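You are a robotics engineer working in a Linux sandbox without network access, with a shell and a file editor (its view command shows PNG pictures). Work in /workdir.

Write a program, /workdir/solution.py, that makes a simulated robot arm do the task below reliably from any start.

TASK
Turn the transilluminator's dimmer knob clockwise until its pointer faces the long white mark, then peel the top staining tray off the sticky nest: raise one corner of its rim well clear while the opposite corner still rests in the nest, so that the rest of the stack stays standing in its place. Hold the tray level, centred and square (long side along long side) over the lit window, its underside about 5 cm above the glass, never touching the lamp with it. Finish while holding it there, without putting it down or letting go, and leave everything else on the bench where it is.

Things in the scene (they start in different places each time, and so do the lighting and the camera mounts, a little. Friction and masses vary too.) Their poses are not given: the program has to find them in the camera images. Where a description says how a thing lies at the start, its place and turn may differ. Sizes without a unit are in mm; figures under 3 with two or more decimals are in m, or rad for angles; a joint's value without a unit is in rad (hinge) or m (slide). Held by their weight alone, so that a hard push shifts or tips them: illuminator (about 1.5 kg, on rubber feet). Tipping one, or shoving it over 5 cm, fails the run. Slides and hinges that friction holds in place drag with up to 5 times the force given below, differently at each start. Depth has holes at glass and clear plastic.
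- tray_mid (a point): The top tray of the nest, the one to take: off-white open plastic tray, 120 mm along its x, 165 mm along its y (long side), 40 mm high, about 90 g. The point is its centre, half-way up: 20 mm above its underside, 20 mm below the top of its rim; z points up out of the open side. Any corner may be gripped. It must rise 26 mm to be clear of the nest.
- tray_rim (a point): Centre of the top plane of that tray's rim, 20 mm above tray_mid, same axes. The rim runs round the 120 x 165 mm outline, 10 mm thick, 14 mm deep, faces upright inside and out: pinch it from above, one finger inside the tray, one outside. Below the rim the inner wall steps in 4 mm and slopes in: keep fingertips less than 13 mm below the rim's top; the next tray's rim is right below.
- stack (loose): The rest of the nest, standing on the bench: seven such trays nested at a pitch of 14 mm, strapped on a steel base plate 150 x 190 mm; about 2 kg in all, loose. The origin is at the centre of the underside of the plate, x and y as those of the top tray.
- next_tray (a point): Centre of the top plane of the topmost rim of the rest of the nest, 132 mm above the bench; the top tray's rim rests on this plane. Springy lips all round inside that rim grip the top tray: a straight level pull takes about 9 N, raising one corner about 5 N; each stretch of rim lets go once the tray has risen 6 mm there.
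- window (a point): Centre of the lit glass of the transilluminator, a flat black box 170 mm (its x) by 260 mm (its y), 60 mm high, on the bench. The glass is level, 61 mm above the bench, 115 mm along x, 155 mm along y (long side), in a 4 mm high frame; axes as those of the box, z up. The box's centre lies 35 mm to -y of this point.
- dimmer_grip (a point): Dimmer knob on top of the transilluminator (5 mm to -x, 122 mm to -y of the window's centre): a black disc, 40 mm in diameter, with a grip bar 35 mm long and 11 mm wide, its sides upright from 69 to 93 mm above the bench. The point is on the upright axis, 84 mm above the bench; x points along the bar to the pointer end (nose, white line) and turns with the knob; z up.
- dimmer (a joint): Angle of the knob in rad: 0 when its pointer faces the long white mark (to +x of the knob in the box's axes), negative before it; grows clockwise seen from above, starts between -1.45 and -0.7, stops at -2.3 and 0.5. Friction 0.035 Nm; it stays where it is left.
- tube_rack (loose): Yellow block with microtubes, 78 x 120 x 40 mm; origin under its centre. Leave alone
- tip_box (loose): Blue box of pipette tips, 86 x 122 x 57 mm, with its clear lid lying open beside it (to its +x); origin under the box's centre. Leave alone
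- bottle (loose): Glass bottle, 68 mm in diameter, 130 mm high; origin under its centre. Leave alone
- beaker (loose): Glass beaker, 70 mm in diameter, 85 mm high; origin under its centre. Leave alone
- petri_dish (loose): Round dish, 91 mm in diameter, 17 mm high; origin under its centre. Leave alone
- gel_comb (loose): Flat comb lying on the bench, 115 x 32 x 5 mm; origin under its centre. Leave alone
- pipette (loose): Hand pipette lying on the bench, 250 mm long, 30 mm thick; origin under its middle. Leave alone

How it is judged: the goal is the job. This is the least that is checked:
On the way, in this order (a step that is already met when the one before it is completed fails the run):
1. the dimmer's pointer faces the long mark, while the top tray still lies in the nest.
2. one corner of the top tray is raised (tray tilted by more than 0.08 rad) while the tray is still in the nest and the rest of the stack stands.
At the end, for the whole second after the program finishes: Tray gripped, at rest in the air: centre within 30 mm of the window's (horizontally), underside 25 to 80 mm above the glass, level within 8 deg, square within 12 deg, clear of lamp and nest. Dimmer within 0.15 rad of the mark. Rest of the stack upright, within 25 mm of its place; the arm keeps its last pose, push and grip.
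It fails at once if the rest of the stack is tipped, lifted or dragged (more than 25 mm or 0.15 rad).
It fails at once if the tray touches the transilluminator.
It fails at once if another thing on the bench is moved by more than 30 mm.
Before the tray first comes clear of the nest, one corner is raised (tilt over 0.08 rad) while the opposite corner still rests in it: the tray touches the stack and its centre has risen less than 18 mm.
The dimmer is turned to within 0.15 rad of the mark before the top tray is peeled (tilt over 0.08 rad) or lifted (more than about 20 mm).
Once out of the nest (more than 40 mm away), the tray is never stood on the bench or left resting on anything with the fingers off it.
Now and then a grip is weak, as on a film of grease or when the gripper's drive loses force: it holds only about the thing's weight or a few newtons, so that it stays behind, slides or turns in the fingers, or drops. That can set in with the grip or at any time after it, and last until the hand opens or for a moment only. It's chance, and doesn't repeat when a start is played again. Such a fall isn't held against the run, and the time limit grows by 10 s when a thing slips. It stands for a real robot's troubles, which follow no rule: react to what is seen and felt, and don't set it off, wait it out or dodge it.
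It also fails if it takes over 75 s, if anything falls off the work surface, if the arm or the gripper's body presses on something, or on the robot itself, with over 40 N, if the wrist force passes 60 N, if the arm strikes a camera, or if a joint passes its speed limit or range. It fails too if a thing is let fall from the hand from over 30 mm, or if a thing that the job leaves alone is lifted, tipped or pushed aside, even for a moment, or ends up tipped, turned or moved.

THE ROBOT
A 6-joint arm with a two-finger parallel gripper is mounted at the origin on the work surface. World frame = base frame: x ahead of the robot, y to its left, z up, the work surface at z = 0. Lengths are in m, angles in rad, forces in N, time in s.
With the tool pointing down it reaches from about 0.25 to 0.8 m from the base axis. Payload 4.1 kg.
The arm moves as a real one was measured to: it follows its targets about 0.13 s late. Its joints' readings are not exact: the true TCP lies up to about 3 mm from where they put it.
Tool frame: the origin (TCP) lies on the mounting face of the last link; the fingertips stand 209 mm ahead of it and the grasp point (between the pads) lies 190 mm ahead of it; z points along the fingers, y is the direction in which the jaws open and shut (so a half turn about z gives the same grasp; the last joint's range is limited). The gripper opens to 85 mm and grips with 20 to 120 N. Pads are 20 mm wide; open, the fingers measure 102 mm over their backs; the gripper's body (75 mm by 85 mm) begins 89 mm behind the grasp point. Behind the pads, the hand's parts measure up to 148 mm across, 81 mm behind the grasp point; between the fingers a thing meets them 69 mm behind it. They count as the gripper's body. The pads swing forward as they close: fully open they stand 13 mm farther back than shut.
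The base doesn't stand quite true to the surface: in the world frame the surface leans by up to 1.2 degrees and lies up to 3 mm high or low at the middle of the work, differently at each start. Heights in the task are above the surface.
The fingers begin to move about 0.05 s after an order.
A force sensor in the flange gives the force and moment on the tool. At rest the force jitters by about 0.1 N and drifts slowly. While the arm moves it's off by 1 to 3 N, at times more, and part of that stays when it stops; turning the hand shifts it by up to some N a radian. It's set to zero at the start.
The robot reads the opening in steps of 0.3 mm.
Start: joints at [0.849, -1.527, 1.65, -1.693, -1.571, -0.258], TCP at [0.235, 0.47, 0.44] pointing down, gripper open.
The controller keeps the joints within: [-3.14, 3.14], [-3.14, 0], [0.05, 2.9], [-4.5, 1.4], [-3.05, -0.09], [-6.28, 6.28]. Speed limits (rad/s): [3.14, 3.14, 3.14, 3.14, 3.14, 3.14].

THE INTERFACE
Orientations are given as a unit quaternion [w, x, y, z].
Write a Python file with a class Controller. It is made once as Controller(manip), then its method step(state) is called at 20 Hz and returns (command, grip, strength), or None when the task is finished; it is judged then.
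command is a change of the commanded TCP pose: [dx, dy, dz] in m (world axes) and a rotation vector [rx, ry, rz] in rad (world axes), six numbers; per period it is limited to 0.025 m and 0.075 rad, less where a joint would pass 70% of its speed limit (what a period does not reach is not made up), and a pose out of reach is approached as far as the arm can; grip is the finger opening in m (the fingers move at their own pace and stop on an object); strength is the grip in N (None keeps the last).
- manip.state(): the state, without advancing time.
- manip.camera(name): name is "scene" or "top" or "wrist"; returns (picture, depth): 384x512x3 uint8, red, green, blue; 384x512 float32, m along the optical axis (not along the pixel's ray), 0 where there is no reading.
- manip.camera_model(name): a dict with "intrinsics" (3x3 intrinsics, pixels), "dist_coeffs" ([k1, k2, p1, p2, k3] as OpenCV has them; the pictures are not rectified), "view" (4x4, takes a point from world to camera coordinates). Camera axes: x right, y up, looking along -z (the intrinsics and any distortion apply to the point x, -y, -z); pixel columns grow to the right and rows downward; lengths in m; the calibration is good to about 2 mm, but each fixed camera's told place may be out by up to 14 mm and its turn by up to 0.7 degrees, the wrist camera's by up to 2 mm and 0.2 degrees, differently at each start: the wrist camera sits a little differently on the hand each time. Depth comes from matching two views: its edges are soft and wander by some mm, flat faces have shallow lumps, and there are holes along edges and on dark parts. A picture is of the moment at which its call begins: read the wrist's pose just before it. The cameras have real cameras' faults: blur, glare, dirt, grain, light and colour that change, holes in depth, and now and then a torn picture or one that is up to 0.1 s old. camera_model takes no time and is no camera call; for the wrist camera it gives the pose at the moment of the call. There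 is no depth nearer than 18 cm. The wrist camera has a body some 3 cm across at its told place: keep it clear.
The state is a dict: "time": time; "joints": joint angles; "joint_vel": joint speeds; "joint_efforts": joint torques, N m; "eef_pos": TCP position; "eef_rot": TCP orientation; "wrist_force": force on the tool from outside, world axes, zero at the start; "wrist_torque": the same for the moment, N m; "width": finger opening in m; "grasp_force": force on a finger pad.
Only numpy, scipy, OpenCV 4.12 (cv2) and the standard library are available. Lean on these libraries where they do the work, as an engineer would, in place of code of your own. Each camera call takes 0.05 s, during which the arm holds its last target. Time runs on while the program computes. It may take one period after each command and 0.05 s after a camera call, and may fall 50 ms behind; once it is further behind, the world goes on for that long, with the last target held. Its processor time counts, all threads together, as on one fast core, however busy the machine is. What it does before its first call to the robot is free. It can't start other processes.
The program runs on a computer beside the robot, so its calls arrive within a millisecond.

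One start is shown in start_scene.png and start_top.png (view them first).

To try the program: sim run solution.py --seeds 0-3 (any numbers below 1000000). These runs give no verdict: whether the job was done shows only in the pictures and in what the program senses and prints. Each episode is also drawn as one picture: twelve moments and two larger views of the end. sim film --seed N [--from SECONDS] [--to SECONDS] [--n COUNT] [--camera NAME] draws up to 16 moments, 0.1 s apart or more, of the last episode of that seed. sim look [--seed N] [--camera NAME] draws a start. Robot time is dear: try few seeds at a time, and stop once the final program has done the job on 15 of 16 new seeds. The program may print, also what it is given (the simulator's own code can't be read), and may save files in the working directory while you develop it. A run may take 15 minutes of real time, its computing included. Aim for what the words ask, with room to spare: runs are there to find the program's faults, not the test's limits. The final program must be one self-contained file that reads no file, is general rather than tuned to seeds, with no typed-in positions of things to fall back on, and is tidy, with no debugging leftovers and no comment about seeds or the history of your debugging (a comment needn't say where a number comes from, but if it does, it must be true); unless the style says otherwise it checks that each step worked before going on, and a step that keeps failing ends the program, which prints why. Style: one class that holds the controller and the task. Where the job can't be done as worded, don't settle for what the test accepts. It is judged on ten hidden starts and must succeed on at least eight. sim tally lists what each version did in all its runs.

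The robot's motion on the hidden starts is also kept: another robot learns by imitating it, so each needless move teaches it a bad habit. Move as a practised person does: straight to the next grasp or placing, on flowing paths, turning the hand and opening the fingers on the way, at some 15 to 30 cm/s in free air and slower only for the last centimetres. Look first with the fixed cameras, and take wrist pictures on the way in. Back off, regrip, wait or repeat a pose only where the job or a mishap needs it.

View /workdir/start_scene.png

View /workdir/start_top.png

```bash
cd /workdir; ls -la; sim --help; sim run --help; sim look --help; sim film --help; nproc; python3 -c "import cv2,scipy,numpy;print(cv2.__version__,scipy.__version__,numpy.__version__)"; python3 -c "import matplotlib"
```

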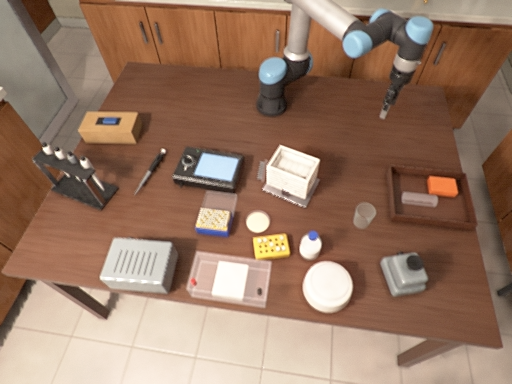

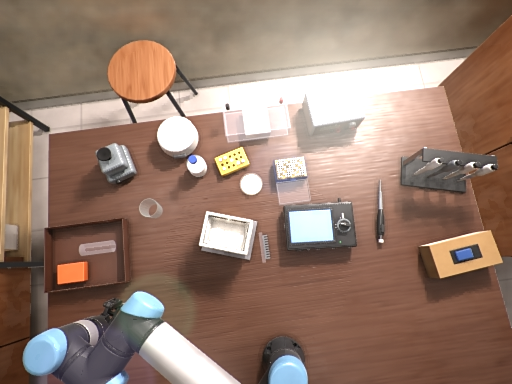

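```text
total 512
drwxr-xr-x  3 agent agent   4096 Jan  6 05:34 .
drwxr-xr-x 23 root  root    4096 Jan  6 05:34 ..
drwxr-xr-x  2 agent agent   4096 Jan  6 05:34 pics
-rw-r--r--  1 agent agent 282188 Jan  1  1970 start_scene.png
-rw-r--r--  1 agent agent 228478 Jan  1  1970 start_top.png
usage: sim [-h] {run,look,film,tally} ...

positional arguments:
  {run,look,film,tally}

options:
  -h, --help            show this help message and exit
usage: sim run [-h] [--seeds SEEDS] [--film] program

positional arguments:
  program

options:
  -h, --help     show this help message and exit
  --seeds SEEDS
  --film
usage: sim look [-h] [--seed SEED] [--camera CAMERA]

options:
  -h, --help       show this help message and exit
  --seed SEED
  --camera CAMERA
usage: sim film [-h] [--seed SEED] [--from START] [--to STOP] [--n N]
                [--camera CAMERA]

options:
  -h, --help       show this help message and exit
  --seed SEED
  --from START
  --to STOP
  --n N
  --camera CAMERA
4
4.12.0 1.16.1 2.3.5
Traceback (most recent call last):
  File "<string>", line 1, in <module>
    import matplotlib
ModuleNotFoundError: No module named 'matplotlib'
```

```bash
cd /workdir; mkdir -p data; cat > grab.py <<'E'
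import numpy as np, pickle, os, time
class Controller:
    def __init__(s, m):
        s.m=m
    def step(s, st):
        d={'st':st}
        for c in ('top','scene','wrist'):
            d[c]=[s.m.camera(c) for _ in range(3)]; d[c+'_m']=s.m.camera_model(c)
        n=len(os.listdir('data'))
        pickle.dump(d,open('data/s%d.pkl'%n,'wb'))
        if n==0:
            print(st)
            for c in ('top','scene','wrist'): print(d[c+'_m'])
        return None
E
time sim run grab.py --seeds 0-7; ls data pics
```

```text
seed 0: ran (1.75 s)
  peaks (forces smoothed over 0.04 s; joint_speed as a share of its limit): {'wrist_N': 0.02, 'joint_speed': 0.0}
seed 1: ran (1.75 s)
  peaks (forces smoothed over 0.04 s; joint_speed as a share of its limit): {'wrist_N': 0.04, 'joint_speed': 0.0}
seed 2: ran (1.75 s)
  peaks (forces smoothed over 0.04 s; joint_speed as a share of its limit): {'wrist_N': 0.02, 'joint_speed': 0.0}
seed 3: ran (1.75 s)
  peaks (forces smoothed over 0.04 s; joint_speed as a share of its limit): {'wrist_N': 0.02, 'joint_speed': 0.0}
  printed:
    {'time': 0.0, 'joints': array([ 0.848904, -1.527096,  1.649604, -1.6932  , -1.5708  , -0.258096]), 'joint_vel': array([-4.94462458e-04,  5.05966321e-04, -3.03246233e-04,  4.55445072e-04,
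           -9.84450754e-05, -2.75213750e-04]), 'joint_efforts': array([ 5.47956228e-01, -2.56426928e+01, -2.28879582e+01, -2.48185661e+00,
            4.58472816e-02, -8.69928373e-03]), 'eef_pos': array([0.23486303, 0.4695441 , 0.43965471]), 'eef_rot': array([ 1.69431902e-05,  8.50689898e-01,  5.25667857e-01, -4.93692358e-05]), 'wrist_force': array([0., 0., 0.]), 'wrist_torque': array([-0.00847482,  0.00132739,  0.00646057]), 'grasp_force': 0.0, 'width': 0.08539799999999999}
    {'intrinsics': array([[314.256,   0.   , 257.388],
           [  0.   , 313.776, 194.5  ],
           [  0.   ,   0.   ,   1.   ]]), 'dist_coeffs': array([-0.05363,  0.0599 ,  0.00045,  0.00134, -0.0205 ]), 'view': array([[ 0.08994276, -0.99591227,  0.00830944, -0.01713069],
           [ 0.97206015,  0.08959883,  0.2169588 , -0.60335357],
           [-0.21681645, -0.01143659,  0.97614539, -1.14167865],
           [ 0.        ,  0.        ,  0.        ,  1.        ]])}
    {'intrinsics': array([[345.69066667,   0.        , 259.22266667],
           [  0.        , 345.25333333, 191.72933333],
           [  0.        ,   0.        ,   1.        ]]), 'dist_coeffs': array([-0.0562 ,  0.06441,  0.0006 ,  0.00081, -0.02084]), 'view': array([[-0.19494979,  0.98079603, -0.00580691,  0.10300039],
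           [-0.82980872, -0.16177641,  0.53408415,  0.46525699],
           [ 0.52288819,  0.10893822,  0.84541138, -1.67938718],
           [ 0.        ,  0.        ,  0.        ,  1.        ]])}
    {'intrinsics': array([[344.65066667,   0.        , 255.5       ],
           [  0.        , 345.14133333, 191.5       ],
           [  0.        ,   0.        ,   1.        ]]), 'dist_coeffs': array([-0.06062,  0.06   ,  0.     ,  0.     ,  0.     ]), 'view': array([[ 8.94449651e-01, -4.47168671e-01, -3.74549382e-05,
            -1.28114287e-02],
           [ 4.32182035e-01,  8.64494114e-01, -2.56648818e-01,
            -4.73169318e-01],
           [ 1.14797691e-01,  2.29543259e-01,  9.66504725e-01,
            -5.59871860e-01],
           [ 0.00000000e+00,  0.00000000e+00,  0.00000000e+00,
             1.00000000e+00]])}
seed 4: ran (1.75 s)
  peaks (forces smoothed over 0.04 s; joint_speed as a share of its limit): {'wrist_N': 0.02, 'joint_speed': 0.0}
seed 5: ran (1.75 s)
  peaks (forces smoothed over 0.04 s; joint_speed as a share of its limit): {'wrist_N': 0.02, 'joint_speed': 0.0}
seed 6: ran (1.75 s)
  peaks (forces smoothed over 0.04 s; joint_speed as a share of its limit): {'wrist_N': 0.03, 'joint_speed': 0.0}
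seed 7: ran (1.75 s)
  peaks (forces smoothed over 0.04 s; joint_speed as a share of its limit): {'wrist_N': 0.02, 'joint_speed': 0.0}
8 run
data:
s0.pkl
s1.pkl
s2.pkl
s3.pkl
s4.pkl
s5.pkl
s6.pkl
s7.pkl

pics:

real	0m15.980s
user	0m0.026s
sys	0m0.000s
```

```bash
cd /workdir; cat > v.py <<'E'
import pickle,numpy as np,cv2
T=[];D=[];S=[]
for i in range(8):
    d=pickle.load(open(f'data/s{i}.pkl','rb'))
    im,dp=d['top'][0]
    T.append(im[...,::-1]);S.append(d['scene'][0][0][...,::-1])
    print(np.linalg.inv(d['top_m']['view'])[:3,3],np.linalg.inv(d['scene_m']['view'])[:3,3])
g=lambda L,n:np.vstack([np.hstack(L[i:i+n]) for i in range(0,len(L),n)])
cv2.imwrite('a.png',g(T+[T[0]*0],3));cv2.imwrite('b.png',g(S+[S[0]*0],3))
d=pickle.load(open(f'data/s0.pkl','rb'))
from scipy.spatial.transform import Rotation as R
st=d['st'];q=st['eef_rot'];Rt=R.from_quat(q,scalar_first=True).as_matrix();M=np.eye(4);M[:3,:3]=Rt;M[:3,3]=st['eef_pos']
print(Rt);print((np.linalg.inv(M)@np.linalg.inv(d['wrist_m']['view'])).round(4))
L=[]
for c in('top','scene','wrist'):
    im,dp=d[c][0];L.append(im[...,::-1])
for c in('top','scene','wrist'):
    im,dp=d[c][0];x=cv2.applyColorMap((dp*600%256).astype(np.uint8),cv2.COLORMAP_JET);x[dp==0]=0;L.append(x)
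cv2.imwrite('c.png',g(L,3))
E
python3 v.py
```

View /workdir/a.png

View /workdir/c.png

```text
[0.34050203 0.0239422  1.24548957] [1.28428594 0.15719467 1.17188476]
[0.35532399 0.03566563 1.2436183 ] [1.313792   0.14709643 1.12222768]
[0.36258151 0.00704967 1.2273082 ] [1.28928314 0.15176556 1.18397377]
[0.34879244 0.03004812 1.25231223] [1.30151915 0.16144482 1.16173703]
[0.35205563 0.02442456 1.24539983] [1.31782479 0.19067193 1.16041599]
[3.18064530e-01 7.57155299e-04 1.22398851e+00] [1.27027246 0.13582922 1.14558953]
[0.34931592 0.02241596 1.22863817] [1.2994418  0.13780022 1.16355519]
[0.3901741  0.01522072 1.24303404] [1.30906251 0.16181314 1.16448283]
[[ 4.47346604e-01  8.94360672e-01 -6.61828394e-05]
 [ 8.94360668e-01 -4.47346609e-01 -8.07304422e-05]
 [-1.01808801e-04 -2.30768394e-05 -9.99999995e-01]]
[[ 2.000e-04  9.665e-01  2.566e-01  7.600e-02]
 [ 1.000e+00 -2.000e-04 -0.000e+00  1.270e-02]
 [ 0.000e+00  2.566e-01 -9.665e-01  2.000e-02]
 [ 0.000e+00  0.000e+00  0.000e+00  1.000e+00]]
```

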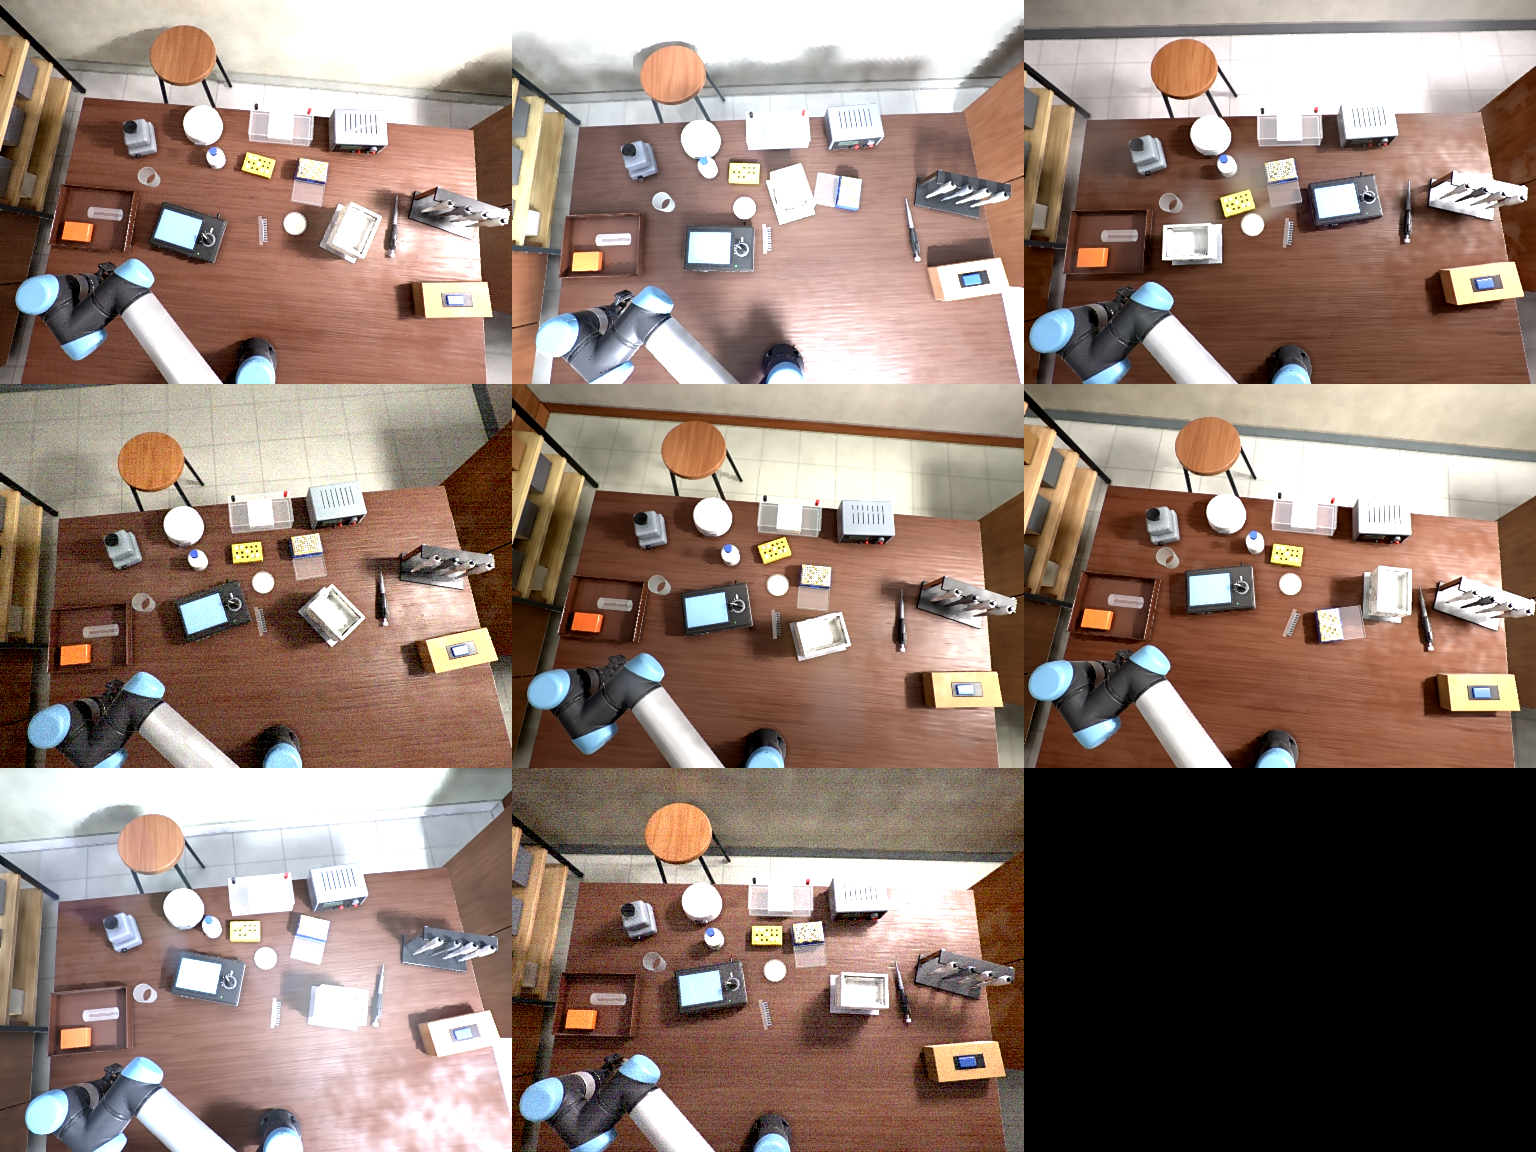

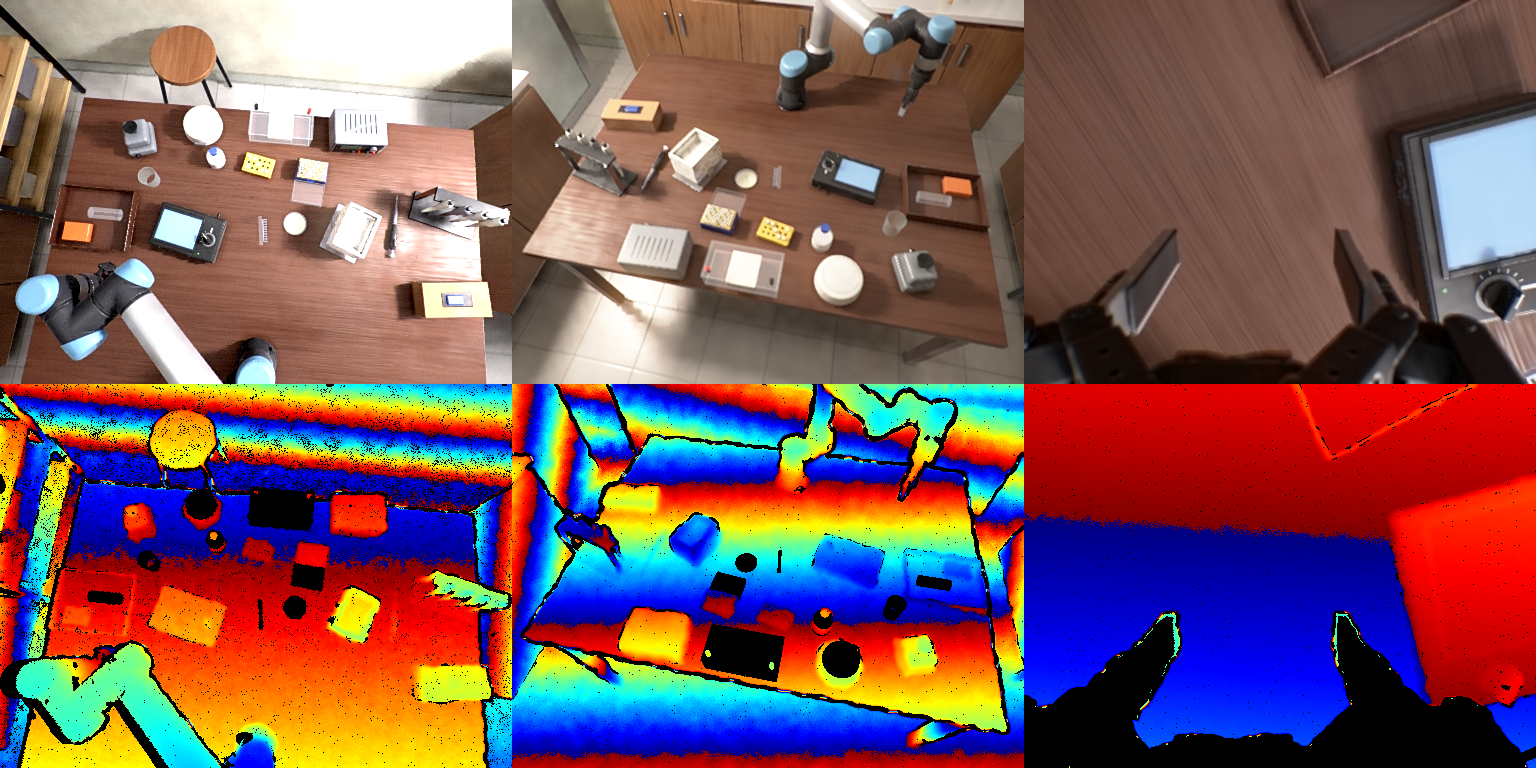

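```bash
cd /workdir; cat > u.py <<'E'
import pickle,numpy as np,cv2
g=lambda L,n:np.vstack([np.hstack((L[i:i+n]+[L[0]*0]*n)[:n]) for i in range(0,len(L),n)])
def cloud(dp,m):
    v,u=np.mgrid[:384,:512]
    r=cv2.undistortPoints(np.stack([u,v],-1).reshape(-1,1,2).astype(np.float32),m['intrinsics'],m['dist_coeffs']).reshape(384,512,2)
    P=np.stack([r[...,0]*dp,-r[...,1]*dp,-dp],-1);T=np.linalg.inv(m['view'])
    return P@T[:3,:3].T+T[:3,3]
def plane(P,ok):
    Q=P[ok&(abs(P[...,2])<.04)&(np.hypot(P[...,0],P[...,1])<.8)];A=np.c_[Q[:,:2],np.ones(len(Q))];k=np.ones(len(Q),bool)
    for t in(.02,.01,.006,.004,.004):
        c=np.linalg.lstsq(A[k],Q[k,2],rcond=None)[0];k=abs(A@c-Q[:,2])<t
    return c
E
cat > v.py <<'E'
from u import *
L=[]
for i in range(8):
    d=pickle.load(open(f'data/s{i}.pkl','rb'))
    for c in('top','scene','wrist'):
        im,dp=d[c][0];P=cloud(dp,d[c+'_m']);pl=plane(P,dp>0);print(i,c,pl.round(4),round(pl@[.45,0,1],4))
        h=P[...,2]-P[...,:2]@pl[:2]-pl[2]
        x=cv2.applyColorMap(np.clip(h/.17*255,0,255).astype(np.uint8),cv2.COLORMAP_TURBO);x[dp==0]=0
        if c=='top':L.append(cv2.resize(x[80:330,100:500],None,fx=1.5,fy=1.5,interpolation=0))
cv2.imwrite('a.png',g(L,3))
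E
python3 v.py
```

View /workdir/a.png

```text
0 top [ 0.0179 -0.0017  0.0021] 0.0101
0 scene [ 0.0227  0.0013 -0.0217] -0.0115
0 wrist [ 0.0217  0.0053 -0.0145] -0.0047
1 top [-0.02    0.0099  0.0136] 0.0046
1 scene [-0.0132  0.0056  0.0011] -0.0048
1 wrist [-0.0142 -0.002   0.0088] 0.0024
2 top [-0.0035  0.0137  0.0043] 0.0028
2 scene [-0.0067  0.0199  0.0105] 0.0075
2 wrist [0.0007 0.0115 0.0021] 0.0024
3 top [0.0076 0.0169 0.0022] 0.0056
3 scene [ 0.0052  0.0249 -0.0098] -0.0074
3 wrist [ 0.0085  0.0129 -0.0042] -0.0004
4 top [-0.0153 -0.0024  0.0064] -0.0005
4 scene [-0.0165 -0.0025  0.029 ] 0.0216
4 wrist [-0.0092 -0.0046  0.008 ] 0.0039
5 top [ 0.0187  0.0157 -0.0087] -0.0003
5 scene [ 0.0032  0.02   -0.0046] -0.0032
5 wrist [ 0.0125  0.014  -0.0022] 0.0034
6 top [-0.001   0.0179 -0.007 ] -0.0075
6 scene [-0.005   0.0126  0.0052] 0.003
6 wrist [ 0.0033  0.0171 -0.0017] -0.0002
7 top [-0.0117 -0.0047  0.0187] 0.0134
7 scene [-0.008   0.0044  0.0112] 0.0077
7 wrist [-0.0123  0.0026  0.0118] 0.0063
```

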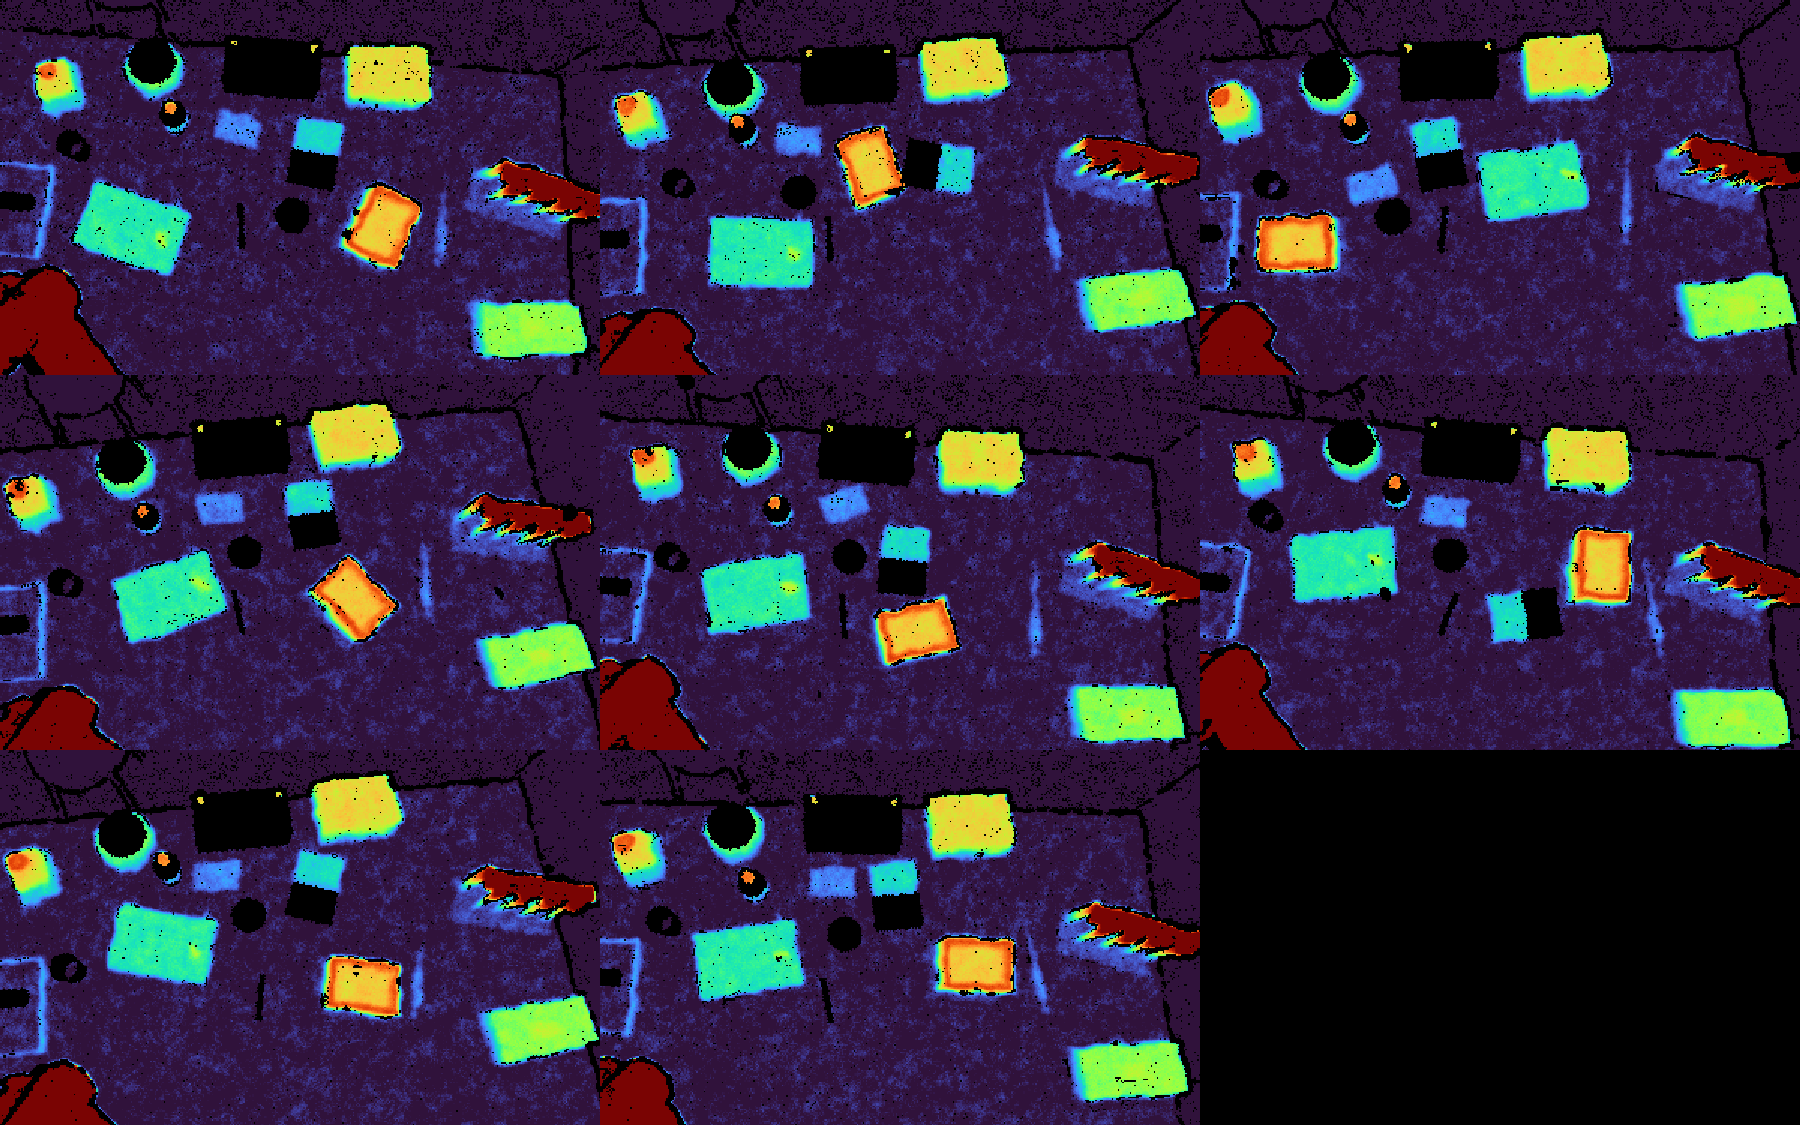

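```bash
cd /workdir; cat > fly.py <<'E'
import numpy as np, cv2, pickle, os, time
from scipy.spatial.transform import Rotation as Rot
cv2.setNumThreads(1)
DT=.05
def down(yaw): return Rot.from_euler('z',yaw)*Rot.from_euler('x',np.pi)
def wrap(a,p=2*np.pi): return (a+p/2)%p-p/2
class Controller:
    def __init__(s,m):
        s.m=m;s.g=s.task();s.log=[];s.pics=[];s.grip=.085
    def step(s,st):
        s.st=st
        c=next(s.g,None)
        if c is None:
            pickle.dump((s.log,s.pics,s.info),open('fly/f%d.pkl'%(round(s.info['lamp'][1]*1000)),'wb'));return None
        s.log.append((st,s.p.copy(),s.R.as_quat()))
        return c,s.grip,40
    def coarse(s):
        im,dp=s.m.camera('top');m=s.m.camera_model('top')
        v,u=np.nonzero(dp>0)
        r=cv2.undistortPoints(np.c_[u,v].astype(np.float32)[:,None],m['intrinsics'],m['dist_coeffs'])[:,0];z=dp[v,u]
        T=np.linalg.inv(m['view']);P=np.c_[r[:,0]*z,-r[:,1]*z,-z]@T[:3,:3].T+T[:3,3]
        Q=P[(abs(P[:,2])<.04)&(np.hypot(P[:,0],P[:,1])<.8)][::8];A=np.c_[Q[:,:2],np.ones(len(Q))];k=np.ones(len(Q),bool)
        for t in(.02,.01,.006,.004,.004):
            c=np.linalg.lstsq(A[k],Q[k,2],rcond=None)[0];k=abs(A@c-Q[:,2])<t
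        h=P[:,2]-P[:,:2]@c[:2]-c[2]
        res=.005;o=np.array([.1,-.7]);ij=((P[:,:2]-o)/res).round().astype(int);ok=(ij>=0).all(1)&(ij<[160,280]).all(1)
        H=np.full((160,280),-1.);np.maximum.at(H,tuple(ij[ok].T),h[ok]);G=np.zeros(H.shape);G[tuple(ij[ok].T)]=im[v,u][ok].mean(1)
        gx,gy=np.mgrid[-36:37,-36:37]*res
        def match(layers):
            best=(-9,)
            for yaw in np.arange(-90,90,5)*np.pi/180:
                x=gx*np.cos(yaw)+gy*np.sin(yaw);y=-gx*np.sin(yaw)+gy*np.cos(yaw)
                S=0
                for mask,(hx,hy),bands in layers:
                    d=np.maximum(abs(x)-hx,abs(y)-hy);K=sum(w*((d>a)&(d<=b))/((d>a)&(d<=b)).sum() for a,b,w in bands)
                    S=S+cv2.filter2D(mask.astype(np.float32),-1,K.astype(np.float32),borderType=cv2.BORDER_CONSTANT)
                i=np.unravel_index(S.argmax(),S.shape)
                if S[i]>best[0]:best=(S[i],*(o+np.array(i)*res),yaw)
            return best
        L=match([(abs(H-.062)<.014,(.085,.13),[(-1,0,1),(0,.02,-1)])])
        N=match([((H>.125)&(H<.165),(.06,.0825),[(-.012,0,1),(.005,.02,-1),(-1,-.025,-1)]),((H>.095)&(H<.125),(.06,.0825),[(-1,-.025,1)])])
        print(L,N)
        s.info=dict(lamp=L[1:],nest=N[1:],plane=c)
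    def snap(s,tag):
        m=s.m.camera_model('wrist');st=s.m.state();im,dp=s.m.camera('wrist');s.pics.append((tag,im,dp,m,st))
    def go(s,p,R,T,tag,every=3):
        p0,R0=s.p,s.R;w=(R*R0.inv()).as_rotvec();n=int(T/DT)
        for i in range(1,n+1):
            x=i/n;x=x*x*(3-2*x);pn=p0+(p-p0)*x;Rn=Rot.from_rotvec(w*x)*R0
            c=np.r_[pn-s.p,(Rn*s.R.inv()).as_rotvec()];s.p,s.R=pn,Rn
            if i%every==0:s.snap(tag)
            yield c
    def task(s):
        s.p=s.st['eef_pos'].copy();s.R=Rot.from_quat(s.st['eef_rot'],scalar_first=True)
        t=time.process_time();s.coarse();print(time.process_time()-t)
        x,y,a=s.info['lamp'];Rz=Rot.from_euler('z',a);k=np.array([x,y,0])+Rz.apply([-.005,-.087,0])
        s.grip=.045
        yield from s.go(k+[0,0,.40],down(a+1.07),2.2,'k1',6)
        yield from s.go(k+[0,0,.32],down(a+1.07),.8,'k2')
        yield from s.go(k+[0,0,.32],down(a+1.07),.5,'k3',5)
        yield from s.go(k+[0,0,.34],down(a),1.3,'k4',99)
        yield from s.go(k+[0,0,.34],down(a),.5,'k5',5)
        yield from s.go(k+[0,0,.44],down(a),.6,'k6',99)
        x,y,a=s.info['nest'];b=wrap(a+np.pi/2,np.pi);k=np.array([x,y,0])+down(b).apply([-.052,.055,0])
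        yield from s.go(k+[0,0,.46],down(b),2.4,'t1',6)
        yield from s.go(k+[0,0,.385],down(b),.8,'t2')
        yield from s.go(k+[0,0,.385],down(b),.5,'t3',5)
E
mkdir -p fly; sim run fly.py --seeds 0-7; ls fly pics
```

```text
seed 0: ran (12.62 s, 0.28 s of it while the program computed)
  peaks (forces smoothed over 0.04 s; joint_speed as a share of its limit): {'wrist_N': 3.32, 'joint_speed': 0.61}
  printed:
    (np.float32(0.87935317), np.float64(0.6), np.float64(-0.22999999999999993), np.float64(0.08726646259971647)) (np.float32(1.7828894), np.float64(0.45499999999999996), np.float64(0.345), np.float64(0.08726646259971647))
    0.300362794
seed 1: ran (12.62 s, 0.28 s of it while the program computed)
  peaks (forces smoothed over 0.04 s; joint_speed as a share of its limit): {'wrist_N': 1.63, 'joint_speed': 0.39}
  printed:
    (np.float32(0.8722595), np.float64(0.42000000000000004), np.float64(0.2400000000000001), np.float64(-0.08726646259971647)) (np.float32(1.7149134), np.float64(0.615), np.float64(-0.039999999999999925), np.float64(-1.3089969389957472))
    0.30298365199999994
seed 2: ran (12.62 s, 0.28 s of it while the program computed)
  peaks (forces smoothed over 0.04 s; joint_speed as a share of its limit): {'wrist_N': 2.13, 'joint_speed': 0.39}
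  printed:
    (np.float32(0.87156457), np.float64(0.53), np.float64(0.20000000000000007), np.float64(0.2617993877991494)) (np.float32(1.7696731), np.float64(0.46499999999999997), np.float64(-0.24999999999999994), np.float64(-0.9599310885968813))
    0.30014966500000007
seed 3: ran (12.64 s, 0.29 s of it while the program computed)
  peaks (forces smoothed over 0.04 s; joint_speed as a share of its limit): {'wrist_N': 2.33, 'joint_speed': 0.39}
  printed:
    (np.float32(0.8810153), np.float64(0.43500000000000005), np.float64(0.29000000000000004), np.float64(-0.2617993877991494)) (np.float32(1.8355749), np.float64(0.49), np.float64(-0.31999999999999995), np.float64(1.2217304763960306))
    0.31489376100000005
seed 4: ran (12.62 s, 0.27 s of it while the program computed)
  peaks (forces smoothed over 0.04 s; joint_speed as a share of its limit): {'wrist_N': 1.9, 'joint_speed': 0.39}
  printed:
    (np.float32(0.887154), np.float64(0.49), np.float64(0.2350000000000001), np.float64(0.2617993877991494)) (np.float32(1.7213135), np.float64(0.42000000000000004), np.float64(-0.16499999999999992), np.float64(0.2617993877991494))
    0.27227882899999994
seed 5: ran (12.61 s, 0.26 s of it while the program computed)
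  peaks (forces smoothed over 0.04 s; joint_speed as a share of its limit): {'wrist_N': 2.11, 'joint_speed': 0.49}
  printed:
    (np.float32(0.88257086), np.float64(0.585), np.float64(0.21500000000000008), np.float64(-0.2617993877991494)) (np.float32(1.7693986), np.float64(0.42000000000000004), np.float64(-0.25999999999999995), np.float64(-0.2617993877991494))
    0.26991448599999995
seed 6: ran (12.62 s, 0.28 s of it while the program computed)
  peaks (forces smoothed over 0.04 s; joint_speed as a share of its limit): {'wrist_N': 2.25, 'joint_speed': 0.43}
  printed:
    (np.float32(0.9009343), np.float64(0.53), np.float64(0.2350000000000001), np.float64(0.17453292519943295)) (np.float32(1.706368), np.float64(0.52), np.float64(-0.31999999999999995), np.float64(-0.08726646259971647))
    0.28789709899999993
seed 7: ran (12.62 s, 0.27 s of it while the program computed)
  peaks (forces smoothed over 0.04 s; joint_speed as a share of its limit): {'wrist_N': 2.56, 'joint_speed': 0.39}
  printed:
    (np.float32(0.8766858), np.float64(0.555), np.float64(0.275), np.float64(0.17453292519943295)) (np.float32(1.7643999), np.float64(0.605), np.float64(-0.35999999999999993), np.float64(-1.5707963267948966))
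    0.27120040700000003
seed 0 drawn, picture: /workdir/pics/film_16_0.png
seed 1 drawn, picture: /workdir/pics/film_16_1.png
seed 2 drawn, picture: /workdir/pics/film_16_2.png
seed 3 drawn, picture: /workdir/pics/film_16_3.png
seed 4 drawn, picture: /workdir/pics/film_16_4.png
seed 5 drawn, picture: /workdir/pics/film_16_5.png
seed 6 drawn, picture: /workdir/pics/film_16_6.png
seed 7 drawn, picture: /workdir/pics/film_16_7.png
8 run
fly:
f-230.pkl
f200.pkl
f215.pkl
f235.pkl
f240.pkl
f275.pkl
f290.pkl

pics:
film_16_0.png
film_16_1.png
film_16_2.png
film_16_3.png
film_16_4.png
film_16_5.png
film_16_6.png
film_16_7.png
```

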